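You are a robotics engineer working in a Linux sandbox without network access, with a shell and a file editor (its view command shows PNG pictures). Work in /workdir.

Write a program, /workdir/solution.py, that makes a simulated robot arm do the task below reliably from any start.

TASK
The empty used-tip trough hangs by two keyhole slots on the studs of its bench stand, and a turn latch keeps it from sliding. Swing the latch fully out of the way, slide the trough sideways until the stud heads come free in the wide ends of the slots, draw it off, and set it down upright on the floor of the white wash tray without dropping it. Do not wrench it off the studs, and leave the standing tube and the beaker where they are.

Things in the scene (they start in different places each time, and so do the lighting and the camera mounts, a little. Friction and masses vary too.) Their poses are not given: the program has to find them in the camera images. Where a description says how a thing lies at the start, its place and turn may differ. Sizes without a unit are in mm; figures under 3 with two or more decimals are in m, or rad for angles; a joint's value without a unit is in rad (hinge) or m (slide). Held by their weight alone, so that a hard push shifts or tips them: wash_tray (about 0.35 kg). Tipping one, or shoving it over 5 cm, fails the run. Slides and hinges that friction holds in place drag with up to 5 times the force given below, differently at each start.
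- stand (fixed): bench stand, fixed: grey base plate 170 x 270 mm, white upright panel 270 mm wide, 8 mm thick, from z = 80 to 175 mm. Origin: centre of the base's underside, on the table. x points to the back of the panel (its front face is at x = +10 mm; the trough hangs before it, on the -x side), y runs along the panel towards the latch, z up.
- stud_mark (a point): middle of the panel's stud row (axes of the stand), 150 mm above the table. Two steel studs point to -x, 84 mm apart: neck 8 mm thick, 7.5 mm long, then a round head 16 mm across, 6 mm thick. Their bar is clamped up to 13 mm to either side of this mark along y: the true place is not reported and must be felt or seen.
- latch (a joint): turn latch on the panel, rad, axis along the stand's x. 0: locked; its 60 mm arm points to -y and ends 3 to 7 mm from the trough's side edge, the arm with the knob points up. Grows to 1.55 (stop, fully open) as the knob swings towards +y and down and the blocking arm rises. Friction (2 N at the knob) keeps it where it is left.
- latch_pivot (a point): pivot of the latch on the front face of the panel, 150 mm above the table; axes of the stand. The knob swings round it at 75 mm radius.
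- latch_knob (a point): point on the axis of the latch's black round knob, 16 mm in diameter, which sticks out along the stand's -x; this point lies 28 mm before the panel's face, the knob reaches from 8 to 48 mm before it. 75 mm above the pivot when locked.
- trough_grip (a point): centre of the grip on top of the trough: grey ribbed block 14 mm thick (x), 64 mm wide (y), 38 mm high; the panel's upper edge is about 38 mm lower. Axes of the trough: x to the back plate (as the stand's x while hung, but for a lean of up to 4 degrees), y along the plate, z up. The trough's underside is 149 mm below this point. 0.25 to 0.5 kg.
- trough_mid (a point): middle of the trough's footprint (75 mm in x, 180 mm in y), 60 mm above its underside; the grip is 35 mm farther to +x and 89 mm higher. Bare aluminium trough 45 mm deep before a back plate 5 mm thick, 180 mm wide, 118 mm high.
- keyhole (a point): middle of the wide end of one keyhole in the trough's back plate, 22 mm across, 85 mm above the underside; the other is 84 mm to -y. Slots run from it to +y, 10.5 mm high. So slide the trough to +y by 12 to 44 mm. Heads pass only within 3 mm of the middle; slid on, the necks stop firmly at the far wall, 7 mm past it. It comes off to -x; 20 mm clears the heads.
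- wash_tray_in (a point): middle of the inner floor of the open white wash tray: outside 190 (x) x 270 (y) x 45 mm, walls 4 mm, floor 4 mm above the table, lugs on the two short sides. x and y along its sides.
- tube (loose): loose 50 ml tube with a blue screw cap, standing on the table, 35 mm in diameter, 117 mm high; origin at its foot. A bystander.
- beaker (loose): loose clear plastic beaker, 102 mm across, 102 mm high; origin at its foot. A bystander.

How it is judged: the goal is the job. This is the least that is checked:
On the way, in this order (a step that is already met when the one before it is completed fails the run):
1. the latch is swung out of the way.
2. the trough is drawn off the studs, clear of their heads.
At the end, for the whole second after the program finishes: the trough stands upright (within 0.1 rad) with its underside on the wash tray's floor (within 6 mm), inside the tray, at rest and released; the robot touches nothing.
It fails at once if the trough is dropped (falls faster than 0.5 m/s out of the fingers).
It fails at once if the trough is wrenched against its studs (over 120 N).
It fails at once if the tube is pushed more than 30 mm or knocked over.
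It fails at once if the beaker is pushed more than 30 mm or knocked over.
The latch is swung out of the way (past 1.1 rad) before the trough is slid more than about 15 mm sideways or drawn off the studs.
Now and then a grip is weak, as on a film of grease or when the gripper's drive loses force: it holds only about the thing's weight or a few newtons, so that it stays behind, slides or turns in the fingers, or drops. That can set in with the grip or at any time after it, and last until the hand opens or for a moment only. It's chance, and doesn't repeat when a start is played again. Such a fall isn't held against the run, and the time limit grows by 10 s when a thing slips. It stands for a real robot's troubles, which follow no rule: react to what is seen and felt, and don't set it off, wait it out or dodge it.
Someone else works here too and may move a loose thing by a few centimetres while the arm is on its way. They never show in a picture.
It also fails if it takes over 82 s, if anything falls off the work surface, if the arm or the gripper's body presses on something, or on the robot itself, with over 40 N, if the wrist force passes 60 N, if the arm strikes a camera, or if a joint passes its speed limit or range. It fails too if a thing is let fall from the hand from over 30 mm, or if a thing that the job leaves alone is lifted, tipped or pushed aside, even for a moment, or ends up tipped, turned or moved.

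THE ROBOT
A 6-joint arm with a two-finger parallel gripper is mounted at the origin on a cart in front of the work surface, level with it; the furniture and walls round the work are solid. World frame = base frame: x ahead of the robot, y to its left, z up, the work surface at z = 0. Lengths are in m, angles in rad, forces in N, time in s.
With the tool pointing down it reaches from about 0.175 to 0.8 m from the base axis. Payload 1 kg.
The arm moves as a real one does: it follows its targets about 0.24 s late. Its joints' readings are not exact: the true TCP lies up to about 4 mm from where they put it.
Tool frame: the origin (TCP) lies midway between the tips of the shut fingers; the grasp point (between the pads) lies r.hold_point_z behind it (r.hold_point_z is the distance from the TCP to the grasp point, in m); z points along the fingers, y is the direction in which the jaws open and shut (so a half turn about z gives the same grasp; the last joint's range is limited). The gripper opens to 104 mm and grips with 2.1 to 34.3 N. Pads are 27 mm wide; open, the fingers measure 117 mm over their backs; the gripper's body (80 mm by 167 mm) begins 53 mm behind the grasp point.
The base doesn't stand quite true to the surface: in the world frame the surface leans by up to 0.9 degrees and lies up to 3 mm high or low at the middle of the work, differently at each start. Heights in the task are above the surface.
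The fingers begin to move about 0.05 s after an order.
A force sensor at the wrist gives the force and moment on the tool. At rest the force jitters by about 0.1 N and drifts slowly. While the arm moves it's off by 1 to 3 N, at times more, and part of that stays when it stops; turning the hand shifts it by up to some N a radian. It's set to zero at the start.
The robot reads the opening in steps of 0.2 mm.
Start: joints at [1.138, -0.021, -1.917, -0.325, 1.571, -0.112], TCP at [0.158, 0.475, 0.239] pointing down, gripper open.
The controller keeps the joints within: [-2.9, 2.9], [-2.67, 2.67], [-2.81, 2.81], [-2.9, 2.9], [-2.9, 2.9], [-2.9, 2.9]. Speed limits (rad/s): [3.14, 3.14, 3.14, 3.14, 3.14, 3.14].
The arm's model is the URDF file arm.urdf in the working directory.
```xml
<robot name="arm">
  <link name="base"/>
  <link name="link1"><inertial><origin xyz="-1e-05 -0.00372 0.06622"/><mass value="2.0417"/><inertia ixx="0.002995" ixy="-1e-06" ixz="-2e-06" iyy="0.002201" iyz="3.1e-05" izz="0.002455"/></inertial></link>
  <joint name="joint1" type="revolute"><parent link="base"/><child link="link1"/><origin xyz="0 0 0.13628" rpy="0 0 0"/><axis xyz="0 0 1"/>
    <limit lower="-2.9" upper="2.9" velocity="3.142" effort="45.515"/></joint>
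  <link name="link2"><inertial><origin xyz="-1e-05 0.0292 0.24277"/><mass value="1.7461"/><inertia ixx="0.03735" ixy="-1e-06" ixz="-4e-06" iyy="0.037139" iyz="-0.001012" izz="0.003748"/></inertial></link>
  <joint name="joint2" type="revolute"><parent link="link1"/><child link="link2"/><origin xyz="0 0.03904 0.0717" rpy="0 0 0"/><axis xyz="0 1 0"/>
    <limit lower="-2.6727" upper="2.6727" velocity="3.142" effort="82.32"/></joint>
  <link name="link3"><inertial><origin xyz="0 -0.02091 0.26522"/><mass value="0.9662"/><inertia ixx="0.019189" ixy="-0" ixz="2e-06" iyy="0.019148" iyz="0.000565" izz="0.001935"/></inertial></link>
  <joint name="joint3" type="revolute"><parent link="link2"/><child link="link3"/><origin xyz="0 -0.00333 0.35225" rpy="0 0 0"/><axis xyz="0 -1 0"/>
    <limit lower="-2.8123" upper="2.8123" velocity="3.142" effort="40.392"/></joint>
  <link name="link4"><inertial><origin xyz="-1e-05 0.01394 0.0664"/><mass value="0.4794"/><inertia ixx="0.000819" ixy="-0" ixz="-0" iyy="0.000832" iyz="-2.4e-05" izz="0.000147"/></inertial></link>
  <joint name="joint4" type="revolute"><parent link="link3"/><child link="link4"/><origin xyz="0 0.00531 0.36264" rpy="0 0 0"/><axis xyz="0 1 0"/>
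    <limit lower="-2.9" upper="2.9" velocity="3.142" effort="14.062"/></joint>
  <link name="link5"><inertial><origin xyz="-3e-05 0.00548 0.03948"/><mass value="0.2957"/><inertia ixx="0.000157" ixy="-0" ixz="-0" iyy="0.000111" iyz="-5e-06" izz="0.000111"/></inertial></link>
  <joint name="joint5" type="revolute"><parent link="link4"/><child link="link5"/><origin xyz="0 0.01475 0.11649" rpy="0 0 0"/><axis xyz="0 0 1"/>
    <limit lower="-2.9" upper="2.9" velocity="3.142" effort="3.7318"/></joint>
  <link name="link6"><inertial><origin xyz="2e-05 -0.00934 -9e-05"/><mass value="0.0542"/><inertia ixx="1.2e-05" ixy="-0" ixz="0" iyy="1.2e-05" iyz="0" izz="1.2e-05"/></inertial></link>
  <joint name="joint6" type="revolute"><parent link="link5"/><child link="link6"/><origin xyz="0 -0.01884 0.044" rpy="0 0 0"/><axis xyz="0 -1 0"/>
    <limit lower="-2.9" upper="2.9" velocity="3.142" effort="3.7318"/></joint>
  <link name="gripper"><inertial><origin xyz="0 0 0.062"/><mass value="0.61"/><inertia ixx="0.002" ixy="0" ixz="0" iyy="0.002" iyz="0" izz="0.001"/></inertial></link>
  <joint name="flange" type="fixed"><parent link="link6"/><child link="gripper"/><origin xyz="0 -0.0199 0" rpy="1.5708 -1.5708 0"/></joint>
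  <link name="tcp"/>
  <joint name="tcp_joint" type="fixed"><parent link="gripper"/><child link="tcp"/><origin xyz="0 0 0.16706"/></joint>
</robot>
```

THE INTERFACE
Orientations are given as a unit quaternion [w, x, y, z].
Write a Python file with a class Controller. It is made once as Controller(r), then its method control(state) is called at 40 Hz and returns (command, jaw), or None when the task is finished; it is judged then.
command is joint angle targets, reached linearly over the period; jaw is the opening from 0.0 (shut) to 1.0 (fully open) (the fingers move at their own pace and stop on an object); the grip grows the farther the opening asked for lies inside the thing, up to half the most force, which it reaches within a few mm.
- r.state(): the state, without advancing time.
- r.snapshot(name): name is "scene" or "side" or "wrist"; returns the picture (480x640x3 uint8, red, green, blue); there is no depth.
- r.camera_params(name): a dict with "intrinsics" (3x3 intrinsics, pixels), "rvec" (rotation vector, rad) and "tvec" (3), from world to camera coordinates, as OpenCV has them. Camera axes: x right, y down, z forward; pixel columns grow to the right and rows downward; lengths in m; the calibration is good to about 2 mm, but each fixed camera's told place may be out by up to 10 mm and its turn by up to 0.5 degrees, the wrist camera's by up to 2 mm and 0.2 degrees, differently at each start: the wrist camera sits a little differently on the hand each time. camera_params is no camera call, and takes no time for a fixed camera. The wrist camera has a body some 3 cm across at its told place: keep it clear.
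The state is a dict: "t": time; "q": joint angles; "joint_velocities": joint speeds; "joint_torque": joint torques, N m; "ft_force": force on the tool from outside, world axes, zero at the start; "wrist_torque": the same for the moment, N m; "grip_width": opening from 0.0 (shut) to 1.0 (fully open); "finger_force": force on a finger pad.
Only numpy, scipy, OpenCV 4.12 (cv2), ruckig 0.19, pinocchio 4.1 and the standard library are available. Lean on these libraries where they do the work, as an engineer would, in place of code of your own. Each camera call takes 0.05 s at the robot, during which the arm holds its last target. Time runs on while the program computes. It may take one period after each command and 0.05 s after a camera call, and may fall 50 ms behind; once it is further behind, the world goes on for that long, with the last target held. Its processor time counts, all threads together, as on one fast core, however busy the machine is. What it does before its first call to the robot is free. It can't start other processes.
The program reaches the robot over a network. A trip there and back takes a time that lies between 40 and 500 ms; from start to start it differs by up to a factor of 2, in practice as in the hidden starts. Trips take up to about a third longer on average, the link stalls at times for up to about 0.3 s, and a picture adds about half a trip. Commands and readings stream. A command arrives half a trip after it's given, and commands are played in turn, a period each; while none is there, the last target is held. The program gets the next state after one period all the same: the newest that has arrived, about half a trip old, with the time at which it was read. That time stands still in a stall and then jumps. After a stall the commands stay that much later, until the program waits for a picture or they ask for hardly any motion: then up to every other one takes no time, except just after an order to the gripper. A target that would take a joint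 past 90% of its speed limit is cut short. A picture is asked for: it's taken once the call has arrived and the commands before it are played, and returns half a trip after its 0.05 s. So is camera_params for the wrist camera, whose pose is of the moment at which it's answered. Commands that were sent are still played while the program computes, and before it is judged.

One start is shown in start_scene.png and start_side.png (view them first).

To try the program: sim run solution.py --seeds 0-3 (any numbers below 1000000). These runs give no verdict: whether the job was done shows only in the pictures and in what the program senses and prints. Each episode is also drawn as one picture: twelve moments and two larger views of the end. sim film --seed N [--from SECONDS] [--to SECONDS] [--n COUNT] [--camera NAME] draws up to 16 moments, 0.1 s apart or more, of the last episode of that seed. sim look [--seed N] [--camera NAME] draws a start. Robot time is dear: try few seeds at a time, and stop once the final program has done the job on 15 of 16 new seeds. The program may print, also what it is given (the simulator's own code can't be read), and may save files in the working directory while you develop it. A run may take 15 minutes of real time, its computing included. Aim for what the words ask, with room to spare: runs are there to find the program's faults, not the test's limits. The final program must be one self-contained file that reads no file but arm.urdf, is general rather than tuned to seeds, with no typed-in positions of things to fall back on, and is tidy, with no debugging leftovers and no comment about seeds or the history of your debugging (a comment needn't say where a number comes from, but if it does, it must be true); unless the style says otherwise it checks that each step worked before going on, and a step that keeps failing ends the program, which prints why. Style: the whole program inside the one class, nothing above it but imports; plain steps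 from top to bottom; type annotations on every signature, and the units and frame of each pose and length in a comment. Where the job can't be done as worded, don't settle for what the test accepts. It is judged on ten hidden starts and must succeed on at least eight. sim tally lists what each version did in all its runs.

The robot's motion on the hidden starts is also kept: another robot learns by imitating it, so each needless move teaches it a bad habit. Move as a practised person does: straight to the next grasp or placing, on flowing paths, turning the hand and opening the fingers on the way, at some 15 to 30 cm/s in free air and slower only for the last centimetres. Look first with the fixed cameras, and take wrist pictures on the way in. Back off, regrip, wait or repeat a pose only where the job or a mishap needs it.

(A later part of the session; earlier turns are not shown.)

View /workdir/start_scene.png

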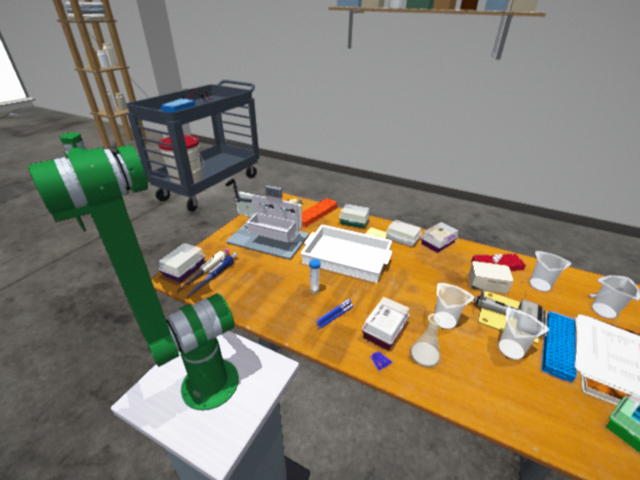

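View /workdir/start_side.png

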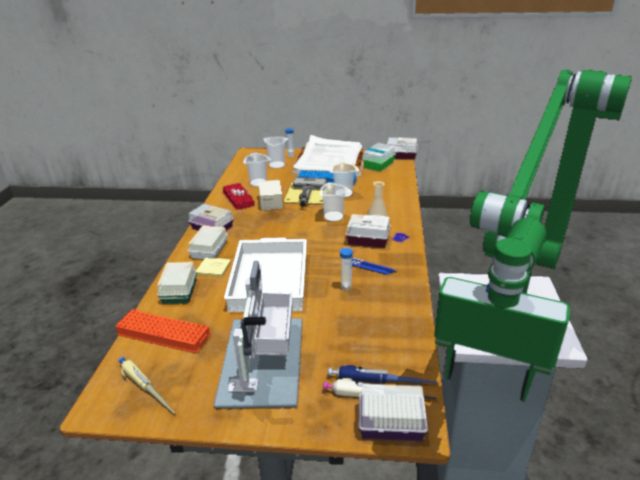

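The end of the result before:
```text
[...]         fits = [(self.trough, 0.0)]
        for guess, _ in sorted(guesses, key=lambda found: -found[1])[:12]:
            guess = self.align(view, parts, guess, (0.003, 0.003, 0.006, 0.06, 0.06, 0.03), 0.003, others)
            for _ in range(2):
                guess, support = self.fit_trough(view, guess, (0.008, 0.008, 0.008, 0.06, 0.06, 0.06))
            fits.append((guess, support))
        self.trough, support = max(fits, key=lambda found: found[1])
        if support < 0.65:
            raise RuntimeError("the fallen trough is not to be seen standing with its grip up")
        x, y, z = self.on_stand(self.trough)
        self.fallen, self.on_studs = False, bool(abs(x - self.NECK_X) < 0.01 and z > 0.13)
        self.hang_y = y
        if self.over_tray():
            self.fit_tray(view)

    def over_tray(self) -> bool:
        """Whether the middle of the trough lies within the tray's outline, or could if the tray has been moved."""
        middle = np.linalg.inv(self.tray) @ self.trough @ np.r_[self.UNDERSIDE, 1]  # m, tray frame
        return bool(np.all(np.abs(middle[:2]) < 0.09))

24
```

```bash
cd /workdir && wc -l solution.py && sed -n 1,440p solution.py
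```

```bash
cd /workdir && sed -n '441,$p' solution.py
```

```text
930 solution.py
import itertools
from collections.abc import Callable, Generator, Sequence
from types import SimpleNamespace
from typing import Any

import cv2
import numpy as np
import pinocchio as pin
from scipy import interpolate, ndimage
from scipy.spatial.transform import Rotation


class Controller:
    """Opens the latch, unhooks the trough and stands it in the wash tray.

    Lengths are in m, angles in rad, forces in N and times in s. A pose is a 4x4 matrix, in the
    world frame unless a comment says otherwise. The frames of the things are:
      stand   as in the task: middle of the base's underside, x to the back, y to the latch;
      trough  middle of the back plate at the height of the slots, axes as in the task;
      tray    middle of its underside, y along the long sides.
    The steps are generators that yield once per control period.
    """

    Part = tuple[np.ndarray, np.ndarray]  # boxes, and the pose of the frame they are given in
    Steps = Generator[None, None, Any]

    # Shapes in their own frames. A row is a box: x, y and z range and edge radius, written in mm.
    STAND = 1e-3 * np.array([[-85, 85, -135, 135, 0, 12, 1], [10, 18, -135, 135, 80.5, 174.5, 0]])
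    LATCH = 1e-3 * np.array([[-10.5, -0.5, -60, -10, -6.5, 6.5, 2.5], [-10, -0.5, -6, 6, 10, 70, 2.5],
                             [-48, -8, -8, 8, 67, 83, 8]])  # about its pivot, locked
    TROUGH = 1e-3 * np.array([[-2.5, 2.5, -90, 90, -85, 33, 0], [-7, 7, -32, 32, 45, 83, 4.3],
                              [-73.5, -68.5, -80, 80, -41.5, -36.5, 2.5], [-72, -69.5, -80, 80, -85, -41.5, 0],
                              [-69.5, -2.5, -80, -77.5, -85, -40.5, 0], [-69.5, -2.5, 77.5, 80, -85, -40.5, 0],
                              [-5, -2.5, -77.5, 77.5, -85, -40.5, 0], [-69.5, -2.5, -77.5, 77.5, -85, -81.5, 0]])
    TRAY = 1e-3 * np.array([[-98.5, -90.5, -138.5, 138.5, 39.5, 47.5, 4], [90.5, 98.5, -138.5, 138.5, 39.5, 47.5, 4],
                            [-98.5, 98.5, -138.5, -130.5, 39.5, 47.5, 4], [-98.5, 98.5, 130.5, 138.5, 39.5, 47.5, 4],
                            [-91, 91, -131, 131, 3.9, 4, 0]])  # its rolled rim and its floor

    PIVOT = np.array([0.010, 0.120, 0.150])  # m, stand frame
    STUD_MARK = np.array([0.010, -0.035, 0.150])  # m, stand frame
    NECK_X = 0.0055  # m, stand frame: where the back plate rides on the studs' necks
    KEYHOLES_Y = -0.028  # m, trough frame: midway between the two wide ends
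    UNDERSIDE = np.array([-0.035, 0.0, -0.085])  # m, trough frame: middle of the footprint
    FOOTPRINT = UNDERSIDE + np.array([[x, y, 0] for x in (-0.0375, 0.0375) for y in (-0.09, 0.09)])  # its corners
    GRIP = np.array([0.0, 0.0, 0.060])  # m, trough frame: where the grasp point goes
    TRAY_FLOOR = 0.004  # m above the table
    TUBE_TOP = 0.117  # m above the table
    LATCH_STOP = 1.55  # rad
    KNOB_OFFSET = 0.024  # m along the tool's x, from the TCP to the axis of a knob that touches the fingers

    PERIOD = 0.025  # s
    ARM_LAG = 0.14  # s, the part of the arm's lateness that is made up for by leading the targets
    FREE_SPEED = 0.28  # m/s
    FULL_OPENING = 0.104  # m
    FIRM_GRIP = 12.0  # N, least pad force of a sound grip
    ATTEMPTS = 4

    def __init__(self, r: Any) -> None:
        cv2.setNumThreads(1)
        self.r = r
        self.model = pin.buildModelFromUrdf("arm.urdf")
        self.data = self.model.createData()
        self.tcp_id = self.model.getFrameId("tcp")
        self.wrist_params = r.camera_params("wrist")
        self.state = r.state()
        self.q = np.array(self.state["q"])  # rad, planned joint angles
        self.command = self.q  # rad, joint targets sent
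        self.jaw = 1.0
        self.target = self.tcp()  # planned TCP pose
        self.mount = self.pose(self.wrist_params["tvec"], self.wrist_params["rvec"]) @ self.tcp()  # TCP in camera frame
        self.stand = self.trough = self.tray = np.eye(4)  # poses, once seen
        self.held = np.eye(4)  # pose of the gripped trough in the tool frame
        self.hang_y = 0.0  # m, stand frame: where the trough hangs
        self.free_y = 0.0  # m, stand frame: where its keyholes line up with the stud heads
        self.latch_angle = 0.0  # rad
        self.on_studs = True
        self.fallen = False
        self.empty_force = np.zeros(3)  # N, world axes: the sensor's reading with nothing in the hand
        self.steps = self.job()

    def control(self, state: dict) -> tuple[np.ndarray, float] | None:
        self.state = state
        try:
            next(self.steps)
        except StopIteration:
            return None
        except RuntimeError as reason:
            print(f"Giving up: {reason}.")
            return None
        return self.command, self.jaw

    # ------------------------------------------------------------------ the job

    def job(self) -> Steps:
        self.survey()
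        yield from self.look_at_stand()
        yield from self.open_latch()
        way_in = self.way_from_latch()
        for _ in range(self.ATTEMPTS):
            going = yield from self.reach_for_grip(way_in)
            if going:
                going = yield from self.grip()
            if going and self.on_studs:
                going = yield from self.slide()
            if going:
                going = yield from self.carry()
            if going:
                yield from self.set_down()
            if not self.fallen:
                yield from self.let_go()
                self.fallen = not (yield from self.see_trough())
            if self.fallen:
                yield from self.search_trough()
            if self.stands_in_tray():
                print("The trough stands in the wash tray.")
                return
            way_in = []
        raise RuntimeError(f"the trough is not in the tray after {self.ATTEMPTS} grips")

    def survey(self) -> None:
        """Find the stand and the tray roughly with the fixed cameras."""
        for _ in range(self.ATTEMPTS):
            views = [self.fixed_view("scene"), self.fixed_view("side")]
            # Points inside each thing (m, its own frame), which must look grey or white.
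            inside = np.array([[x, y, z] for x, z in ((-0.03, 0.01), (-0.03, 0.09), (0, 0.14)) for y in (-0.07, -0.02, 0.03)])
            self.stand, stand_score = self.search(views, self.loaded_stand(), inside, np.arange(-0.7, 0.71, 0.1))
            inside = np.array([[x, y, 0.02] for x in (-0.06, 0, 0.06) for y in (-0.07, 0, 0.07)])
            self.tray, tray_score = self.search(views, [(self.TRAY, np.eye(4))], inside, np.arange(-1.5, 1.6, 0.1))
            if min(stand_score, tray_score) > 0.28:
                return
        raise RuntimeError("the fixed cameras do not show the stand and the tray")

    def look_at_stand(self) -> Steps:
        """On the way to the latch, measure the stand, the trough and the studs with the wrist camera."""
        yield from self.glide([self.stand @ self.hand((-0.105, 0.065, 0.26), back=0.6)], self.FREE_SPEED)
        for widen in (1.0, 1.6):
            view = yield from self.wrist_view()
            reach = widen * np.array([0.024, 0.024, 0.012, 0, 0, 0.08])  # m and rad
            stand = self.align(view, self.loaded_stand(), self.stand, reach, 0.004)
            stand, support = self.refine_in_depth(view, self.loaded_stand(), stand)
            if support > 0.48:
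                break
        else:
            raise RuntimeError("the wrist camera does not show the stand where it was expected")
        self.stand, _ = self.refine(view, self.stand_parts(), stand, (0.005, 0.005, 0.005, 0.01, 0.01, 0.02),
                                    [(self.TROUGH, stand @ self.hung(self.STUD_MARK[1]))])
        self.trough, _ = self.fit_trough(view, self.stand @ self.hung(self.STUD_MARK[1]), (3e-4, 3e-3, 2e-4, 1e-3, 0.02, 2e-3))
        self.hang_y = self.on_stand(self.trough)[1]
        self.free_y = self.find_studs(view) - self.KEYHOLES_Y + 0.0005  # The picture tends to read that much short.
        # The tray stands on the same surface. A guess on the high side keeps its fit off the rim's inner edge.
        self.tray[2, 3] += 0.004 - self.on_stand(self.tray)[2]

    def open_latch(self) -> Steps:
        """Push the knob round with the side of the shut fingers until the latch's stop is felt."""
        self.jaw = 0.0
        way_in = []
        for _ in range(self.ATTEMPTS):
            self.empty_force = self.force()
            angles = np.linspace(self.latch_angle, self.LATCH_STOP + 0.18, 16)
            way_in += [self.at_knob(angles[0], 0.016, 0.025), self.at_knob(angles[0], 0.012)]
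            speeds = [0.2] * (len(way_in) - 1) + [0.13, *np.interp(angles, [1.2, 1.55], [0.11, 0.03])]
            pushes = []  # (rad, N): where the finger has brought the knob, and against what force

            def at_stop() -> bool:
                angle, push = self.knob_angle(), self.load()
                pushes.append((angle, push))
                drag = max([f for a, f in pushes if 1.25 < a < 1.45], default=np.inf)
                return push > 35 or (angle > 1.45 and push > drag + 3)

            yield from self.glide(way_in + [self.at_knob(a) for a in angles], speeds, at_stop)
            for _ in range(12):  # The arm is behind its targets: let it catch up.
                if at_stop():
                    break
                yield
            self.ease_off()
            angle, push = pushes[-1]
            if -0.12 < angle - self.LATCH_STOP < 0.17 and push > 4:
                self.latch_angle = self.LATCH_STOP
                return
            # The stop was not felt where it belongs: see where the latch is, and push again from there.
            yield from self.glide([*self.way_from_latch(), self.stand @ self.hand((-0.105, 0.09, 0.26), back=0.6)],
                                  self.FREE_SPEED)
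            self.latch_angle = self.find_latch((yield from self.wrist_view()))
            if self.latch_angle > self.LATCH_STOP - 0.1:
                return
            way_in = []
        raise RuntimeError("the latch does not open")

    def way_from_latch(self) -> list[np.ndarray]:
        """TCP poses that lead off the knob without dragging it, and over the raised arm."""
        if self.on_stand(self.target)[2] > 0.25:
            return []
        over = self.stand @ self.hand((-0.015, 0.13, 0.265), lean=0.25)
        return [self.target @ self.pose((-0.015, 0, 0)), self.target @ self.pose((-0.02, 0, -0.04)), over]

    def reach_for_grip(self, way_in: list[np.ndarray]) -> Steps:
        """Bring the open fingers round the grip block, by way of the given TCP poses. Returns whether they got there."""
        if self.on_studs:  # Aim between where the block leans and where it stands once the fingers swing it upright.
            self.trough = self.stand @ self.pose((self.NECK_X - 0.003, self.hang_y, self.hanging_height(self.hang_y)))
        spot = self.GRIP  # m, trough frame
        if self.by_panel():  # The rear finger must pass between the stud heads.
            studs = self.free_y + self.KEYHOLES_Y + np.array([-0.042, 0.042])  # m, y in the stand frame
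            spot = max((self.GRIP + [0, y, 0] for y in (-0.015, 0.015)),
                       key=lambda point: np.abs(self.on_stand(self.trough @ self.pose(point))[1] - studs).min())
        grasp = self.trough @ self.hand(spot) @ self.pose((0, 0, self.r.hold_point_z))
        self.held = np.linalg.inv(grasp) @ self.trough
        if way_in:
            path = [*way_in, grasp @ self.pose((0.02, 0, -0.055)), grasp]
            speeds = [self.FREE_SPEED] * (len(path) - 1) + [0.08]
        else:  # After a mishap, feel the way down.
            path, speeds = [grasp @ self.pose((0, 0, -h)) for h in (0.07, 0.055, 0.04, 0)], [0.2, 0.1, 0.04, 0.04]
            self.empty_force = self.force()

        def bumped() -> bool:
            return np.linalg.norm((self.tcp() - grasp)[:3, 3]) < 0.06 and self.load() > (12 if way_in else 7)

        if (yield from self.glide(path, speeds, bumped, jaw=(0.5 if way_in else 0.0, self.open_jaw()))):
            return True
        print("The hand met something on its way to the grip.")
        self.ease_off()
        return False

    def grip(self) -> Steps:
        """Shut the fingers and see how the trough sits between them. Returns whether it is firmly held."""
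        for last_try in (False, True):
            readings = []  # N, before the pads touch
            for tick in range(40):
                self.jaw = max(0.0, 0.22 - 0.03 * tick)
                readings.append(self.force())
                before = self.tcp()
                yield
                if self.jaw == 0 and self.opening() < 0.018:
                    break
            self.empty_force = np.median(readings, axis=0)
            view = yield from self.wrist_view()
            # The hand gives a little as the pads close, and takes the trough along the studs with it.
            self.hang_y += (self.on_stand(self.tcp()) - self.on_stand(before))[1]
            if self.holding() and self.state["finger_force"] > self.FIRM_GRIP:
                break
            print("The grip is not firm.")
            if last_try or not self.holding():
                return False
            self.jaw = self.open_jaw()
            yield from self.wait(0.5)
        self.trough = self.fit_held(view, 0.0)
        self.held = np.linalg.inv(self.tcp()) @ self.trough
        if self.on_studs:  # Tie the stand to the trough in this picture, so that the errors of arm and camera cancel.
            others = [(self.TROUGH, self.trough)]
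            stand = self.align(view, self.stand_parts(), self.stand, (0.007, 0, 0, 0, 0, 0), 0.001, others)
            stand, _ = self.refine(view, self.stand_parts(), stand, (3e-3, 2e-3, 2e-3, 1e-3, 1e-3, 0.01), others)
            seen = (np.linalg.inv(stand) @ self.trough)[:3, 3]  # m, stand frame
            known = [np.clip(seen[0], 0.0045, 0.0075), self.hang_y, self.hanging_height(self.hang_y)]
            self.stand = stand @ self.pose(seen - known)
        return True

    def slide(self) -> Steps:
        """Bring the keyholes in line with the stud heads. Returns whether the trough came along."""
        # It starts 1.5 mm high, since the arm sags as it takes the weight.
        start = self.on_necks(self.hang_y + np.clip(self.free_y - self.hang_y, 0, 0.003)) @ self.pose((0, 0, -0.0015))
        end = self.on_necks(self.free_y)
        if (yield from self.glide([start, end], 0.045, lambda: self.drag() > 10, give=self.stand[:3, 0])):
            self.stand[:3, 3] += (self.target - end)[:3, 3]  # what the hand has given way
        else:
            self.ease_off()
        view = yield from self.wrist_view()
        self.trough = self.fit_held(view, 0.09)
        slip = self.vector(np.linalg.inv(self.tcp() @ self.held) @ self.trough)  # m and rad, trough frame
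        yield from self.settle()
        if self.drag() > 4.5 or abs(self.on_stand(self.tcp() @ self.held)[1] - self.free_y) > 0.005:
            print("The necks have met the far wall early.")
            yield from self.back_from_wall()
        elif abs(slip[1]) > 0.0025 or abs(slip[2]) > 0.004 or abs(slip[3]) > 0.035:
            print("The trough slipped in the fingers while sliding.")
            return False
        if self.state["finger_force"] < self.FIRM_GRIP:
            print("The grip has gone weak.")
            return False
        return True

    def feel_for_keyholes(self) -> Steps:
        """Put the trough back on the necks and slide it on until they meet the far wall of the wide ends."""
        yield from self.glide([self.on_necks(self.free_y)], 0.05)
        yield from self.wait(0.3)
        yield from self.settle()
        yield from self.glide([self.on_necks(self.free_y + 0.035)], 0.015, lambda: self.drag() > 4, give=self.stand[:3, 0])
        self.ease_off()
        self.trough = self.fit_held((yield from self.wrist_view()), 0.09)
        yield from self.back_from_wall()

    def back_from_wall(self) -> Steps:
        """With the trough seen against the far wall, 7 mm past the middle, bring it back to the middle."""
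        self.held = np.linalg.inv(self.tcp()) @ self.trough
        self.free_y = self.on_stand(self.trough)[1] - 0.007
        yield from self.glide([self.on_necks(self.free_y)], 0.03, give=self.stand[:3, 0])
        yield from self.wait(0.2)
        yield from self.settle()

    def carry(self) -> Steps:
        """Draw the trough off the studs and take it over the tray. Returns whether it got there in the hand."""
        weak = False

        def trouble() -> bool:
            nonlocal weak
            self.on_studs = self.on_studs and self.on_stand(self.tcp() @ self.held)[0] > self.NECK_X - 0.018
            x, y, _ = self.on_stand(self.target @ self.held)
            over_base = not self.on_studs and -0.03 < x < 0 and abs(y - self.free_y) < 0.005
            weak = over_base and self.state["finger_force"] < self.FIRM_GRIP  # Farther on, the tray is the best place.
            snagged = self.on_studs and (self.force() - self.empty_force) @ self.stand[:3, 0] > 6
            return weak or snagged or not self.holding() or self.load() > 25

        def pulling_hard() -> bool:
            asked, got = (self.NECK_X - self.on_stand(pose @ self.held)[0] for pose in (self.target, self.tcp()))  # m
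            return self.on_studs and asked > 0.012 and got < 0.004

        for last_try in (False, True):
            path, speeds = self.way_to_tray()
            if (yield from self.glide(np.array(path) @ np.linalg.inv(self.held), speeds, trouble, pause=pulling_hard)):
                return True
            if self.dropped():
                return False
            if weak:
                print("The grip has gone weak: standing the trough on the base plate to grip it anew.")
                yield from self.settle()
                base = self.stand @ self.pose((-0.025, self.free_y, self.STAND[0, 5] - self.UNDERSIDE[2]))
                if (yield from self.lower(base)) or self.fallen:
                    return False
            self.ease_off()
            if not self.on_studs:
                raise RuntimeError("the trough ran into something on its way")
            print("The trough catches on the stud heads.")
            if last_try:
                yield from self.glide([self.on_necks(self.free_y)], 0.05)
            else:
                yield from self.feel_for_keyholes()
        return False

    def dropped(self) -> bool:
        """Whether the trough has slipped out of the shut fingers; if so, notes where."""
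        if self.opening() < 0.008:
            print("The trough slipped out of the fingers.")
            self.trough, self.fallen = self.tcp() @ self.held, True
        return self.fallen

    def way_to_tray(self) -> tuple[list[np.ndarray], list[float]]:
        """Poses of the trough, and speeds (m/s): out from the panel, up, across and over the tray."""
        start, end = self.target @ self.held, self.above_tray()
        x, y, _ = self.on_stand(start)
        out = max(0.0, x + 0.019) if abs(y) < 0.24 and x < 0.02 else 0.0  # m, to clear the stud heads
        clear = start.copy()
        clear[:3, 3] -= out * self.stand[:3, 0]
        if self.on_studs:
            path, speeds = [self.between(start, clear, 0.7), clear], [0.028, 0.055]
        else:
            clear[2, 3] += 0.012
            path, speeds = [clear], [0.08]
        rise, over = self.pose(clear[:3, 3], (0, 0, self.yaw(clear))), end.copy()
        rise[2, 3] = over[2, 3] = self.stand[2, 3] + self.carry_height(rise, end) - self.UNDERSIDE[2]
        share = 0.06 / max(0.15, np.linalg.norm(over[:3, 3] - rise[:3, 3]))  # of the way across, for each bend
        path += [self.between(clear, rise, 0.25), rise, self.between(rise, over, share), self.between(rise, over, 1 - share), over, end]
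        return path, speeds + [0.15] + [self.FREE_SPEED] * 5

    def carry_height(self, start: np.ndarray, end: np.ndarray) -> float:
        """Height of the underside (m above the table) that clears the stand, and the tube wherever it stands."""
        top = self.TUBE_TOP
        for share in np.linspace(0, 1, 30):
            pose = np.linalg.inv(self.stand) @ self.between(start, end, share)
            foot = (self.FOOTPRINT @ pose[:3, :3].T + pose[:3, 3])[:, :2]
            for boxes, frame in self.stand_parts():
                for corners in self.corners(boxes, frame):
                    if np.all(foot.min(0) < corners.max(0)[:2] + 0.012) and np.all(foot.max(0) > corners.min(0)[:2] - 0.012):
                        top = max(top, corners[:, 2].max())
        return top + 0.028

    def set_down(self) -> Steps:
        """See where the tray is now and how the trough sits in the hand, then lower it until the floor is felt."""
        for _ in range(self.ATTEMPTS):
            view = yield from self.wrist_view()
            if self.dropped():
                return
            self.trough = self.fit_held(view, 0.3)
            self.held = np.linalg.inv(self.tcp()) @ self.trough
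            self.fit_tray(view)
            if (yield from self.lower(self.in_tray(0))) or self.fallen:
                return
            print("The trough met something above the tray's floor.")
            yield from self.glide([self.above_tray() @ np.linalg.inv(self.held)], 0.2)
        raise RuntimeError("the trough does not go down to the tray's floor")

    def lower(self, place: np.ndarray) -> Steps:
        """Lower the trough to a pose until its weight is taken. Returns whether that happened at the right height."""
        hanging = self.force()[2]  # N, the reading with the trough's weight on it
        for _ in range(self.ATTEMPTS):
            left = (np.linalg.inv(place) @ self.target @ self.held)[2, 3]  # m
            heights = np.minimum([max(0.5 * left, 0.016), 0.014, 0.005, -0.02], left - 0.001 * np.arange(1, 5))  # m
            yield from self.glide(place @ self.pose(np.outer(heights, [0, 0, 1])) @ np.linalg.inv(self.held),
                                  (0.22, 0.14, 0.045, 0.025),
                                  lambda: self.force()[2] - hanging > 4.5 or not self.holding())
            self.ease_off()
            yield from self.wait(0.1)
            if self.force()[2] - hanging > 1.8 or not self.holding():  # A real contact lasts.
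                break
        self.trough = self.tcp() @ self.held
        return not self.dropped() and (np.linalg.inv(place) @ self.trough)[2, 3] < 0.015

    def let_go(self) -> Steps:
        """Open the fingers once the trough rests on something, and rise to where the camera sees it."""
        if self.on_studs and self.holding():
            sink = self.on_stand(self.target @ self.held)[2] - self.hanging_height(self.on_stand(self.trough)[1])
            yield from self.glide([self.target @ self.pose((0, 0, sink + 0.001))], 0.025,
                                  lambda: self.force()[2] - self.empty_force[2] > 1.5)
        self.jaw = self.open_jaw()
        yield from self.wait(0.25)
        look = self.stand @ self.hand((0.004, 0.04, 0.275)) if self.on_studs else self.target @ self.pose((0, 0, -0.08))
        yield from self.glide([self.target @ self.pose((0, 0, -0.045)), look], 0.2, jaw=(0.6, 0.7))

    def see_trough(self) -> Steps:
        """Measure the released trough, on the studs or where it was set down. Returns whether it is there."""
        view = yield from self.wrist_view()
        if self.on_studs:
            self.stand = self.align(view, self.stand_parts(), self.stand, (0.004, 0.004, 0.004, 0, 0, 0), 0.002)
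            self.stand, _ = self.refine(view, self.stand_parts(), self.stand, (0.004, 0.004, 0.004, 0.005, 0.005, 0.01))
            options = self.stand @ np.array([self.hung(y) for y in np.arange(-0.055, 0.022, 0.001)])
            guess, _ = self.best_of(view, [(self.TROUGH, np.eye(4))], options, self.blurred(view, 1.0), self.stand_in_world())
            self.trough, support = self.fit_trough(view, guess, (5e-4, 2e-3, 5e-4, 2e-3, 0.02, 2e-3))
            self.hang_y = self.on_stand(self.trough)[1]
        else:
            guess = self.align(view, [(self.TROUGH, np.eye(4))], self.trough, (0.012, 0.012, 0.006, 0, 0, 0.06), 0.003)
            self.trough, support = self.fit_trough(view, guess, (0.005, 0.005, 0.004, 0.02, 0.02, 0.03))
            if support > 0.4 and self.over_tray():
                self.fit_tray(view)
        return support > 0.4

    def search_trough(self) -> Steps:
        """Look from above for a trough that has fallen and stands, more or less tilted, near where it was last."""
        ground = self.pose((*self.trough[:2, 3], self.stand[2, 3]), (0, 0, self.yaw(self.trough)))
        self.jaw = 1.0
        yield from self.glide([self.target @ self.pose((0, 0, -0.03)), ground @ self.hand((-0.03, 0.05, 0.34))], 0.2)
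        view = yield from self.wrist_view()
        parts, others, field = [(self.TROUGH, np.eye(4))], self.stand_in_world(), self.blurred(view, 2.5)
        shifts = self.pose([(x, y, 0) for x in np.linspace(-0.12, 0.12, 41) for y in np.linspace(-0.15, 0.15, 51)])
```

```text
        dark = cv2.erode(view.grey * (view.tone.mean(2) < np.log(125)), np.ones((5, 5)))
        guesses = [(self.stand @ self.hung(self.hang_y), 1.0)] if abs(self.on_stand(ground)[1]) < 0.1 else []
        for roll, pitch, yaw in itertools.product(np.linspace(-0.3, 0.3, 7), np.linspace(-0.45, 0.45, 7), np.linspace(-0.48, 0.48, 9)):
            pose = self.pose(rotvec=(0, 0, yaw)) @ self.pose(rotvec=(roll, pitch, 0))
            pose[2, 3] = 0.006 - (self.FOOTPRINT @ pose[2, :3]).min()  # its lowest corner on the table
            options = ground @ shifts @ pose
            pixels, _ = self.project(view.matrix @ options, self.GRIP + [[0, y, 0.02] for y in (-0.024, 0, 0.024)], np.ones((1, 3)))
            grip_seen = cv2.remap(dark, np.float32(pixels), None, cv2.INTER_NEAREST).all(1)
            if grip_seen.any():
                guesses.append(self.best_of(view, parts, options[grip_seen], field))
        fits = [(self.trough, 0.0)]
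        for guess, _ in sorted(guesses, key=lambda found: -found[1])[:12]:
            guess = self.align(view, parts, guess, (0.003, 0.003, 0.006, 0.06, 0.06, 0.03), 0.003, others)
            for _ in range(2):
                guess, support = self.fit_trough(view, guess, (0.008, 0.008, 0.008, 0.06, 0.06, 0.06))
            fits.append((guess, support))
        self.trough, support = max(fits, key=lambda found: found[1])
        if support < 0.65:
            raise RuntimeError("the fallen trough is not to be seen standing with its grip up")
        x, y, z = self.on_stand(self.trough)
        self.fallen, self.on_studs = False, bool(abs(x - self.NECK_X) < 0.01 and z > 0.13)
        self.hang_y = y
        if self.over_tray():
            self.fit_tray(view)

    def over_tray(self) -> bool:
        """Whether the middle of the trough lies within the tray's outline, or could if the tray has been moved."""
        middle = np.linalg.inv(self.tray) @ self.trough @ np.r_[self.UNDERSIDE, 1]  # m, tray frame
        return bool(np.all(np.abs(middle[:2]) < 0.09))

    def stands_in_tray(self) -> bool:
        pose = np.linalg.inv(self.tray) @ self.trough  # tray frame
        corners = self.FOOTPRINT @ pose[:3, :3].T + pose[:3, 3]
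        return bool(pose[2, 2] > np.cos(0.08) and np.all(np.abs(corners) < [0.095, 0.135, 0.022]))

    # ------------------------------------------------------------------ poses

    @staticmethod
    def pose(xyz: Any = (0, 0, 0), rotvec: Any = (0, 0, 0)) -> np.ndarray:
        """Pose, or stack of poses, from positions (m) and rotation vectors (rad)."""
        xyz, rotvec = np.array(xyz, float), np.array(rotvec, float)
        out = np.zeros(np.broadcast_shapes(xyz.shape, rotvec.shape)[:-1] + (4, 4))
        out[..., :3, :3] = Rotation.from_rotvec(rotvec).as_matrix()
        out[..., :3, 3] = xyz
        out[..., 3, 3] = 1
        return out

    @staticmethod
    def vector(pose: np.ndarray) -> np.ndarray:
        """Position (m) and rotation vector (rad) of a pose."""
        return np.r_[pose[:3, 3], pin.log3(pose[:3, :3])]

    @staticmethod
    def yaw(pose: np.ndarray) -> float:
        """Turn of a pose about the vertical (rad)."""
        return float(np.arctan2(-pose[0, 1], pose[1, 1]))

    def between(self, start: np.ndarray, end: np.ndarray, share: float) -> np.ndarray:
        step = share * self.vector(np.linalg.inv(start) @ end)
        return start @ self.pose(step[:3], step[3:])

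    def hand(self, xyz: Any, back: float = 0.0, lean: float = 0.0) -> np.ndarray:
        """TCP pose in a thing's frame: fingers down, jaws along x, the wrist tilted to -x (back) and +y (lean)."""
        down = np.array([[0, 1, 0, 0], [1, 0, 0, 0], [0, 0, -1, 0], [0, 0, 0, 1]])
        return self.pose(xyz, (-lean, 0, 0)) @ self.pose(rotvec=(0, -back, 0)) @ down

    def on_stand(self, pose: np.ndarray) -> np.ndarray:
        """Position of a pose in the stand frame (m)."""
        return (np.linalg.inv(self.stand) @ pose)[:3, 3]

    def at_knob(self, angle: float, gap: float = 0.0, lift: float = 0.0) -> np.ndarray:
        """TCP pose with the fingers' side `gap` (m) behind the knob, drawn up by `lift` (m) along the fingers.

        The hand leans to follow the knob, and tilts back so that the lean does not add to the arm's reach.
        """
        knob = self.PIVOT + [-0.033, 0.075 * np.sin(angle), 0.075 * np.cos(angle)]  # m, stand frame
        outward = knob - self.on_stand(np.eye(4))  # from the robot's base
        lean = 0.5 * angle
        back = np.clip(np.arctan2(np.sin(lean) * outward[1], outward[0]) + 0.05, -0.1, 0.55)
        return self.stand @ self.hand(knob, back, lean) @ self.pose((-self.KNOB_OFFSET - gap, 0, 0.014 - lift))

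    def knob_angle(self) -> float:
        """Latch angle (rad) at which the knob touches the fingers' side, as the joints read now."""
        side = np.linalg.inv(self.stand) @ self.tcp() @ self.pose((self.KNOB_OFFSET, 0, 0))  # stand frame
        normal = side[:3, 0]
        return float(np.arcsin(np.clip((side[:3, 3] - self.PIVOT) @ normal / 0.075, -1, 1)) - np.arctan2(normal[2], normal[1]))

    def hanging_height(self, y: float) -> float:
        """Height (m, stand frame) of the trough resting on the necks at y: it sinks near the wide ends."""
        return self.STUD_MARK[2] - float(np.clip(0.0099 - abs(y - self.free_y), 0.00125, 0.007))

    def hung(self, y: float) -> np.ndarray:
        """Pose in the stand frame of the trough that hangs at y (m), leaning against the stud heads."""
        return self.pose((0.005, y, self.hanging_height(y)), (0, -0.036, 0))

    def on_necks(self, y: float) -> np.ndarray:
        """TCP pose that holds the trough at y (m, stand frame) with its slots centred on the necks."""
        return self.stand @ self.pose((self.NECK_X, y, self.STUD_MARK[2])) @ np.linalg.inv(self.held)

    def in_tray(self, height: float) -> np.ndarray:
        """Pose of the trough with its underside `height` (m) above the middle of the tray's floor."""
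        return self.tray @ self.pose(np.array([0, 0, self.TRAY_FLOOR + height]) - self.UNDERSIDE)

    def above_tray(self) -> np.ndarray:
        """Pose of the trough, higher than the tube, from which the wrist camera sees both ends of the tray."""
        return self.in_tray(self.TUBE_TOP + 0.02) @ self.pose((0, 0.04, 0))

    def stand_parts(self) -> list[Part]:
        """The stand and its latch, in the stand frame."""
        return [(self.STAND, np.eye(4)), (self.LATCH, self.pose(self.PIVOT, (-self.latch_angle, 0, 0)))]

    def loaded_stand(self) -> list[Part]:
        """The same with the trough as it hangs at the start."""
        return [*self.stand_parts(), (self.TROUGH, self.hung(self.STUD_MARK[1]))]

    def stand_in_world(self) -> list[Part]:
        return self.placed(self.stand_parts(), self.stand)

    @staticmethod
    def corners(boxes: np.ndarray, pose: np.ndarray) -> np.ndarray:
        """The eight corners (m) of each box, in the frame that the pose is given in."""
        return np.array([list(itertools.product(*box[:6].reshape(3, 2))) for box in boxes]) @ pose[:3, :3].T + pose[:3, 3]

    @staticmethod
    def placed(parts: Sequence[Part], frame: np.ndarray) -> list[Part]:
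        return [(boxes, frame @ pose) for boxes, pose in parts]

    # ------------------------------------------------------------------ moving and feeling

    def glide(self, poses: Sequence[np.ndarray], speeds: float | Sequence[float], stop: Callable[[], bool] | None = None,
              pause: Callable[[], bool] | None = None, jaw: tuple[float, float] | None = None,
              give: np.ndarray | None = None) -> Steps:
        """Move the TCP to the last pose on a spline that rounds off the others. Returns whether it got to the end.

        speeds: m/s, for all poses or for each.
        stop: ends the move early. pause: holds it up, for a second at most.
        jaw: the share of the way at which the fingers move, and their opening (0 to 1).
        give: a world direction along which the path gives way to forces.
        """
        path, tick, paused = self.plan(self.target, poses, speeds), 0, 0.0
        while tick < len(path):
            if stop is not None and stop():
                self.q, self.target = self.command, self.forward(self.command)
                return False
            if jaw is not None and tick >= jaw[0] * len(path):
                self.jaw = jaw[1]
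            if give is not None:
                push = (self.force() - self.empty_force) @ give  # N
                path[tick:, :3, 3] += give * 0.0007 * self.PERIOD * (push - np.clip(push, -0.7, 0.7))  # 0.7 mm/s per N
            q = self.inverse(path[tick], self.q)
            self.command = q + (q - self.q) * self.ARM_LAG / self.PERIOD
            self.q, self.target = q, path[tick]
            yield
            if pause is not None and paused < 1.0 and pause():
                paused += self.PERIOD
            else:
                tick += 1
        self.command = self.q
        return True

    def plan(self, start: np.ndarray, poses: Sequence[np.ndarray], speeds: float | Sequence[float]) -> np.ndarray:
        """One TCP pose per period along the spline, from rest to rest."""
        points = np.array([self.vector(np.linalg.inv(start) @ pose) for pose in (start, *poses)])  # frame of `start`
        degree, spans = min(2, len(poses)), max(1, len(poses) - 1)
        knots = np.r_[np.zeros(degree), np.linspace(0, 1, spans + 1), np.ones(degree)]
        u = np.linspace(0, 1, 400)
        curve = interpolate.BSpline(knots, points, degree)(u)
        chords = np.diff(curve, axis=0) * [1, 1, 1, 0.15, 0.15, 0.15]  # m: a radian counts as 0.15 m
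        steps = np.linalg.norm(chords, axis=1) + 1e-9
        length = np.r_[0, np.cumsum(steps)]
        # Squared speed, limited by the given speeds, by 1 m/s^2 in bends and by 0.7 m/s^2 along the way.
        limit = np.interp(u, np.linspace(0, 1, len(poses)), np.broadcast_to(speeds, len(poses))) ** 2
        bend = np.linalg.norm(np.diff(chords / steps[:, None], axis=0), axis=1) / steps[1:]
        limit = np.r_[0, np.minimum(limit[1:-1], 1.0 / (bend + 1e-6)), 0]
        gain = 2 * 0.7 * length
        limit = np.minimum(np.minimum.accumulate(limit - gain) + gain, np.minimum.accumulate((limit + gain)[::-1])[::-1] - gain)
        speed = np.sqrt(np.maximum(limit, 1e-10))
        times = np.r_[0, np.cumsum(2 * steps / (speed[1:] + speed[:-1]))]
        along = np.interp(np.arange(-0.075, times[-1] + 0.125, self.PERIOD), times, length)
        samples = interpolate.make_interp_spline(length, curve, 1)(ndimage.uniform_filter1d(along, 7, mode="nearest"))
        return start @ self.pose(samples[:, :3], samples[:, 3:])

    def ease_off(self) -> None:
        """Take the targets back to where the arm is, so that it stops pressing on what it has met."""
        self.command = self.q = np.array(self.state["q"])
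        self.target = self.tcp()

    def wait(self, seconds: float) -> Steps:
        for _ in range(round(seconds / self.PERIOD)):
            yield

    def settle(self) -> Steps:
        """Wait, briefly at most, until the TCP is within about a millimetre of its target and at rest."""
        for _ in range(28):
            if np.linalg.norm(self.tcp()[:3, 3] - self.target[:3, 3]) < 0.0015 and self.joint_speed() < 0.03:
                return
            yield

    def tcp(self) -> np.ndarray:
        """TCP pose as the joints read now."""
        return self.forward(np.array(self.state["q"]))

    def joint_speed(self) -> float:
        return float(np.abs(self.state["joint_velocities"]).max())

    def force(self) -> np.ndarray:
        """Force on the tool (N, world axes)."""
        return np.array(self.state["ft_force"])

    def load(self) -> float:
        """Size of the force (N) from what the hand holds or touches."""
        return float(np.linalg.norm(self.force() - self.empty_force))

    def drag(self) -> float:
        """Force (N) that opposes sliding the held trough towards the latch."""
        return float((self.empty_force - self.force()) @ self.stand[:3, 1])

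    def opening(self) -> float:
        """Gap between the pads (m)."""
        return self.state["grip_width"] * self.FULL_OPENING

    def by_panel(self) -> bool:
        """Whether the trough stands on the base plate, with little room for a finger behind its grip."""
        x, y, _ = self.on_stand(self.trough @ self.pose(self.GRIP))
        return not self.on_studs and abs(x) < 0.04 and abs(y) < 0.16

    def open_jaw(self) -> float:
        """Opening (0 to 1) that clears the grip block."""
        return 0.25 if self.by_panel() else 0.42

    def holding(self) -> bool:
        """Whether the fingers are shut on the 14 mm grip block."""
        return self.jaw == 0 and 0.008 <= self.opening() < 0.024

    def forward(self, q: np.ndarray) -> np.ndarray:
        pin.framesForwardKinematics(self.model, self.data, q)
        return self.data.oMf[self.tcp_id].homogeneous.copy()

    def inverse(self, target: np.ndarray, q: np.ndarray) -> np.ndarray:
        """Joint angles near q that put the TCP at the target pose."""
        for _ in range(20):
            error = pin.log6(np.linalg.inv(self.forward(q)) @ target).vector
            if np.abs(error).max() < 1e-6 and np.all(np.abs(q) < self.model.upperPositionLimit - 0.03):
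                return q
            q = q + np.linalg.solve(pin.computeFrameJacobian(self.model, self.data, q, self.tcp_id), error)
        raise RuntimeError("the next pose is out of the arm's reach")

    # ------------------------------------------------------------------ finding the things in pictures

    def search(self, views: Sequence[SimpleNamespace], parts: Sequence[Part], inside: np.ndarray,
               yaws: np.ndarray) -> tuple[np.ndarray, float]:
        """Pose on the table, anywhere in reach before the robot, at which the parts best match the views; and its score."""
        places = np.stack(np.meshgrid(np.arange(0.25, 0.8, 0.008), np.arange(-0.6, 0.6, 0.008), 0.0), -1)[:, :, 0]
        likely = np.ones(places.shape[:2], bool)
        for view in views:
            pixels, _ = self.project(view.matrix, places.reshape(-1, 1, 3) + inside, np.ones((1, 3)))
            grey = cv2.remap(view.grey, np.float32(pixels), None, cv2.INTER_NEAREST)
            likely &= ndimage.binary_dilation(grey.mean(1).reshape(likely.shape) > 0.85)
        if not likely.any():
            return np.eye(4), 0.0
        middle = places[likely].mean(0)
        moves = self.pose(places[likely] - middle)
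        scores = np.zeros((len(views), len(yaws), *likely.shape))
        for i, view in enumerate(views):
            field = self.blurred(view, 1.0)
            for j, yaw in enumerate(yaws):
                points, tangents = self.outline(view, self.placed(parts, self.pose(middle, (0, 0, yaw))), [], 0.02)
                scores[i, j][likely] = self.match(view.matrix @ moves, field, points, tangents)
        # Each camera may be off by two cells, in its own direction.
< truncated lines 270-274 >
...amespace) -> float:
        """Middle of the two studs (m, y in the stand frame): where their heads cover the dark slots."""
        # Points in the upper part of both slots, level with the plate's front (m, stand frame).
        stud, y, z = (a.ravel() for a in np.meshgrid([-0.042, 0.042], np.arange(0, 0.0455, 0.00025), np.arange(0, 0.0036, 0.0005)))
        points = np.c_[np.full(y.size, 0.0025), self.hang_y + self.KEYHOLES_Y + stud + y, self.STUD_MARK[2] + z]
        rays = points - self.on_stand(self.pose(view.eye))
        pixels, _ = self.project(view.matrix @ self.stand, points, rays)
        tone = cv2.remap(view.tone, np.float32(pixels[None]), None, cv2.INTER_LINEAR)[0].mean(1)
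        dark, bright = np.percentile(tone, [25, 85])
        light = np.clip(1.5 * (tone - dark) / (bright - dark + 1e-6), 0, 1)
        # For each possible middle: how near each line of sight comes to the axis of a head (m).
        middles = self.STUD_MARK[1] + np.arange(-0.015, 0.015, 0.00025)
        passing = (points - depth * rays / rays[:, :1] for depth in np.linspace(0, 0.005, 4))
        miss = np.min([np.hypot(p[:, 1] - stud - middles[:, None], p[:, 2] - self.STUD_MARK[2]) for p in passing], axis=0)
        head, beside = miss < 0.008, (miss >= 0.008) & (miss < 0.013)
        contrast = head @ light / head.sum(1) - beside @ light / beside.sum(1)
        return float(middles[contrast.argmax()])

    def find_latch(self, view: SimpleNamespace) -> float:
        """Latch angle (rad), seen from the front."""
        angles, field, scores = np.arange(0, 1.6, 0.03), self.blurred(view, 1.5), []
        for angle in angles:
            latch = (self.LATCH, self.stand @ self.pose(self.PIVOT, (-angle, 0, 0)))
            scores.append(self.match(view.matrix, field, *self.outline(view, [latch], [], 0.003)))
        return float(angles[np.argmax(scores)])

    def fit_trough(self, view: SimpleNamespace, guess: np.ndarray, doubt: Sequence[float]) -> tuple[np.ndarray, float]:
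        return self.refine(view, [(self.TROUGH, np.eye(4))], guess, doubt, self.stand_in_world())

    def fit_held(self, view: SimpleNamespace, turn: float) -> np.ndarray:
        """Pose of the trough between the pads: as it was, unless it matches clearly better slid, or turned up to `turn` (rad)."""
        doubt = (2e-3, 3e-3, 2e-3, 0.015, 0.02, 0.01)
        guess = self.align(view, [(self.TROUGH, np.eye(4))], self.tcp() @ self.held, (0.0045, 0.0015, 0, 0, 0.045, 0), 0.0015)
        unmoved, support = self.fit_trough(view, guess, doubt)
        if support > 0.75:
            return unmoved
        fits = [(unmoved, support + 0.05)]
        for angle in np.arange(-turn, turn + 0.01, 0.03):
            guess = unmoved @ self.pose(self.GRIP, (angle, 0, 0)) @ self.pose(-self.GRIP - [0, 0, 0.012])
            guess = self.align(view, [(self.TROUGH, np.eye(4))], guess, (0, 0.044, 0.02, 0, 0, 0), 0.002)
            fits.append(self.fit_trough(view, guess, doubt))
        return max(fits, key=lambda fit: fit[1])[0]

    def fit_tray(self, view: SimpleNamespace) -> None:
        """Measure the tray, which may have been moved by some centimetres."""
        parts, others = [(self.TRAY, np.eye(4))], [(self.TROUGH, self.trough), *self.stand_in_world()]
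        for boxes, pose in (others[0], *view.hand):  # The edges of the trough and the hand could pass for the tray's.
            for corners in self.corners(boxes, pose):
                pixels, _ = self.project(view.matrix, corners, corners)
                cv2.fillConvexPoly(view.field, cv2.convexHull(np.int32(pixels)), (0, 0))
        guess = self.align(view, parts, self.tray, (0.06, 0.06, 0, 0, 0, 0.12), 0.006, others)
        guess = self.align(view, parts, guess, (0.006, 0.006, 0.004, 0, 0, 0.04), 0.002, others)
        self.tray, support = self.refine(view, parts, guess, (0.005, 0.005, 0.005, 0.008, 0.008, 0.03), others)
        if support < 0.4:
            raise RuntimeError("the tray is no longer to be seen near its place")

    # ------------------------------------------------------------------ matching shapes to edges

    def fixed_view(self, name: str) -> SimpleNamespace:
        params = self.r.camera_params(name)
        return self.make_view(self.r.snapshot(name), params["intrinsics"], self.pose(params["tvec"], params["rvec"]), [])

    def wrist_view(self) -> Steps:
        """A wrist picture, taken with the arm at rest so that the joint readings belong to it."""
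        for _ in range(5):
            yield from self.wait(0.1)
            image = self.r.snapshot("wrist")
            self.state = self.r.state()
            if self.joint_speed() < 0.08:
                break
        w = 1e3 * self.opening() / 2  # The hand as it blocks the view: mm, tool frame.
        hand = 1e-3 * np.array([[-15, 15, w - 1, w + 10, -30, 2, 0], [-15, 15, -w - 10, 1 - w, -30, 2, 0],
                                [-16, 16, w - 1, w + 18, -70, -30, 0], [-16, 16, -w - 18, 1 - w, -70, -30, 0],
                                [-14, 14, -86, 86, -140, -63, 0]])
        tcp = self.tcp()
        return self.make_view(image, self.wrist_params["intrinsics"], self.mount @ np.linalg.inv(tcp), [(hand, tcp)])

    @staticmethod
    def make_view(image: np.ndarray, intrinsics: np.ndarray, extrinsic: np.ndarray, hand: list[Part]) -> SimpleNamespace:
        """A picture made ready for matching.

        matrix: world (m) to pixels. eye: camera position (m, world). tone: log brightness per colour.
        field: strength (0 to 1) and doubled direction of the edges. grey: 1 where there is hardly any colour.
        """
        rgb = cv2.GaussianBlur(image.astype(np.float32), (0, 0), 0.8)
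        tone = np.log(rgb + 25)
        gx, gy = cv2.Sobel(tone, cv2.CV_32F, 1, 0, scale=1 / 8), cv2.Sobel(tone, cv2.CV_32F, 0, 1, scale=1 / 8)
        xx, xy, yy = (cv2.transform(a * b, np.full((1, 3), 1 / 3)) for a, b in ((gx, gx), (gx, gy), (gy, gy)))
        field = cv2.merge([xx - yy, 2 * xy]) / (xx + yy + 0.03 ** 2)[..., None]
        channels = cv2.split(rgb)
        top, bottom = np.maximum.reduce(channels), np.minimum.reduce(channels)
        return SimpleNamespace(matrix=intrinsics @ extrinsic[:3], eye=np.linalg.inv(extrinsic)[:3, 3], tone=tone,
                               field=field, grey=np.float32(top - bottom < 0.33 * (top + 20)), hand=hand)

    @staticmethod
    def blurred(view: SimpleNamespace, pixels: float) -> np.ndarray:
        """The edge field, spread so that it catches outlines that are that many pixels off."""
        return cv2.GaussianBlur(view.field, (0, 0), pixels)

    def outline(self, view: SimpleNamespace, parts: Sequence[Part], others: Sequence[Part],
                spacing: float) -> tuple[np.ndarray, np.ndarray]:
        """Points (m, world) and tangents of the parts' edges that neither they, the others nor the hand hide."""
        points, tangents, owners = [], [], []
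        for index, (box, pose) in enumerate((box, pose) for boxes, pose in parts for box in boxes):
            eye, radius = pose[:3, :3].T @ (view.eye - pose[:3, 3]), box[6]
            span = box[:6].reshape(3, 2) + [radius, -radius]
            for a, i, j in itertools.product(range(3), (0, 1), (0, 1)):  # the edge along axis a at side i of b, j of c
                b, c = (a + 1) % 3, (a + 2) % 3
                count = int((span[a, 1] - span[a, 0]) / spacing)
                facing = int((eye[b] - span[b, i]) * (2 * i - 1) > 0) + int((eye[c] - span[c, j]) * (2 * j - 1) > 0)
                if count < 1 or facing == 0 or (radius and facing == 2):  # A rounded edge shows only in silhouette.
                    continue
                side = np.array([span[c, j] - eye[c], eye[b] - span[b, i]])
                side *= radius * np.sign(side @ [2 * i - 1, 2 * j - 1]) / np.hypot(*side)
                edge = np.empty((count, 3))
                edge[:, a] = span[a, 0] + (np.arange(count) + 0.5) / count * (span[a, 1] - span[a, 0])
                edge[:, b], edge[:, c] = span[b, i] + side[0], span[c, j] + side[1]
                points.append(edge @ pose[:3, :3].T + pose[:3, 3])
                tangents += [pose[:3, a]] * count
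                owners += [index] * count
        points, tangents = np.vstack(points), np.array(tangents)
        hidden = self.hidden(view, points, [*parts, *others, *view.hand])
        hidden[np.arange(len(points)), owners] = False
        pixels, _ = self.project(view.matrix, points, tangents)
        keep = ~hidden.any(1) & (pixels > 4).all(1) & (pixels < np.array(view.grey.shape[::-1]) - 5).all(1)
        if not keep.any():
            raise RuntimeError("the thing looked for is out of the camera's sight")
        return points[keep], tangents[keep]

    @staticmethod
    def hidden(view: SimpleNamespace, points: np.ndarray, parts: Sequence[Part]) -> np.ndarray:
        """For each point (m, world) and each box of the parts: whether the box lies between it and the camera."""
        hits = []
        for boxes, pose in parts:
            eye = pose[:3, :3].T @ (view.eye - pose[:3, 3])
            rays = ((points - view.eye) @ pose[:3, :3] + 1e-12)[:, None]
            low, high = (boxes[:, 0:6:2] + 2e-4 - eye) / rays, (boxes[:, 1:6:2] - 2e-4 - eye) / rays
            enter, leave = np.minimum(low, high).max(2), np.maximum(low, high).min(2)
            hits.append((enter < leave) & (enter < 1) & (leave > 0))
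        return np.hstack(hits)

    @staticmethod
    def project(matrix: np.ndarray, points: np.ndarray, tangents: np.ndarray) -> tuple[np.ndarray, np.ndarray]:
        """Pixels and unit normals of edge points, for one projection matrix or a stack of them."""
        linear = np.swapaxes(matrix[..., :3], -1, -2)
        p, t = points @ linear + matrix[..., None, :, 3], tangents @ linear
        pixels = p[..., :2] / p[..., 2:]
        along = t[..., :2] - pixels * t[..., 2:]
        along /= np.hypot(along[..., :1], along[..., 1:]) + 1e-9
        return pixels, along[..., ::-1] * np.float32([-1, 1])

    def match(self, matrices: np.ndarray, field: np.ndarray, points: np.ndarray, tangents: np.ndarray) -> np.ndarray:
        """How well (-1 to 1) the edge points agree with a picture's edge field, for each projection matrix."""
        pixels, n = self.project(np.float32(matrices).reshape(-1, 3, 4), np.float32(points), np.float32(tangents))
        seen = cv2.remap(field, pixels, None, cv2.INTER_LINEAR)
        return (seen[..., 0] * (n[..., 0] ** 2 - n[..., 1] ** 2) + seen[..., 1] * 2 * n[..., 0] * n[..., 1]).mean(1)

    def best_of(self, view: SimpleNamespace, parts: Sequence[Part], frames: np.ndarray, field: np.ndarray,
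                others: Sequence[Part] = ()) -> tuple[np.ndarray, float]:
        """Of a stack of nearby poses, the one at which the parts best match the edge field; and its score."""
        middle = frames[len(frames) // 2]
        points, tangents = self.outline(view, self.placed(parts, middle), others, 0.013)
        scores = self.match(view.matrix @ frames @ np.linalg.inv(middle), field, points, tangents)
        return frames[scores.argmax()], float(scores.max())

    def align(self, view: SimpleNamespace, parts: Sequence[Part], guess: np.ndarray, reach: Sequence[float],
              step: float, others: Sequence[Part] = ()) -> np.ndarray:
        """Best pose on a grid round the guess; reach: its extent along (m) and about (rad) the guess's own axes."""
        steps = [step] * 3 + [10 * step] * 3
        axes = [s * np.arange(-round(r / s), round(r / s) + 1) for r, s in zip(reach, steps)]
        grid = np.stack(np.meshgrid(*axes), -1).reshape(-1, 6)
        return self.best_of(view, parts, guess @ self.pose(grid[:, :3], grid[:, 3:]), self.blurred(view, 500 * step), others)[0]

    def refine(self, view: SimpleNamespace, parts: Sequence[Part], guess: np.ndarray, doubt: Sequence[float],
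               others: Sequence[Part] = ()) -> tuple[np.ndarray, float]:
        """Robust fit of the parts' outline to the nearest edges: the pose, and the share of the outline that is found.

        doubt: how far the guess may be off along (m) and about (rad) its own axes.
        """
        points, tangents = self.outline(view, self.placed(parts, guess), others, 0.004)
        points, tangents = (points - guess[:3, 3]) @ guess[:3, :3], tangents @ guess[:3, :3]  # frame of the guess
        change, stiffness = np.zeros(6), np.power(doubt, -2.0)
        for reach in (6, 4, 3, 2, 2):  # pixels
            matrix = view.matrix @ guess @ self.pose(change[:3], change[3:])
            pixels, normals = self.project(matrix, points, tangents)
            gaps, strength = self.nearest_edges(view, pixels, normals, reach)
            slope = normals @ matrix[:2, :3] - (normals * pixels).sum(1)[:, None] * matrix[2, :3]
            slope /= (points @ matrix[2, :3] + matrix[2, 3])[:, None]
            jacobian, step = np.hstack([slope, np.cross(points, slope)]), np.zeros(6)
            for _ in range(4):
                weighted = jacobian.T * 0.1 * strength / (1 + ((gaps - jacobian @ step) / (0.35 * reach)) ** 2)
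                step = np.linalg.solve(weighted @ jacobian + np.diag(stiffness), weighted @ gaps - stiffness * change)
            change += step
        return guess @ self.pose(change[:3], change[3:]), float(np.mean(strength * (np.abs(gaps - jacobian @ step) < 1.2)))

    def refine_in_depth(self, view: SimpleNamespace, parts: Sequence[Part], guess: np.ndarray) -> tuple[np.ndarray, float]:
        """The best of several fits of a thing on the table, begun nearer and farther along the line of sight."""
        fits = []
        for share in (-0.02, 0.0, 0.02):
            pose = self.pose(share * (view.eye - guess[:3, 3])) @ guess
            for _ in range(2):
                pose, support = self.refine(view, parts, pose, (0.01, 0.01, 0.01, 0.01, 0.01, 0.05))
            fits.append((pose, support))
        return max(fits, key=lambda fit: fit[1])

    @staticmethod
    def nearest_edges(view: SimpleNamespace, pixels: np.ndarray, normals: np.ndarray, reach: int) -> tuple[np.ndarray, np.ndarray]:
        """Distance (pixels, along each normal) to the likeliest edge within reach, and its strength (0 to 1)."""
        offsets = np.arange(-reach - 1, reach + 1.01, 0.5)
        samples = np.float32(pixels[:, None] + offsets[:, None] * normals[:, None])
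        profile = cv2.remap(view.tone, samples, None, cv2.INTER_LINEAR, borderMode=cv2.BORDER_REPLICATE)
        slope = np.linalg.norm(profile[:, 2:] - profile[:, :-2], axis=2)
        left, mid, right, offsets = slope[:, :-2], slope[:, 1:-1], slope[:, 2:], offsets[2:-2]
        strength = ((mid >= left) & (mid > right)) * mid ** 2 / (mid ** 2 + 0.05 ** 2)
        best = np.arange(len(pixels)), (strength * np.exp(-(offsets / reach) ** 2)).argmax(1)
        fraction = (right[best] - left[best]) / (2 * mid[best] - left[best] - right[best] + 1e-9)
        return offsets[best[1]] + 0.25 * np.clip(fraction, -1, 1), strength[best]
```

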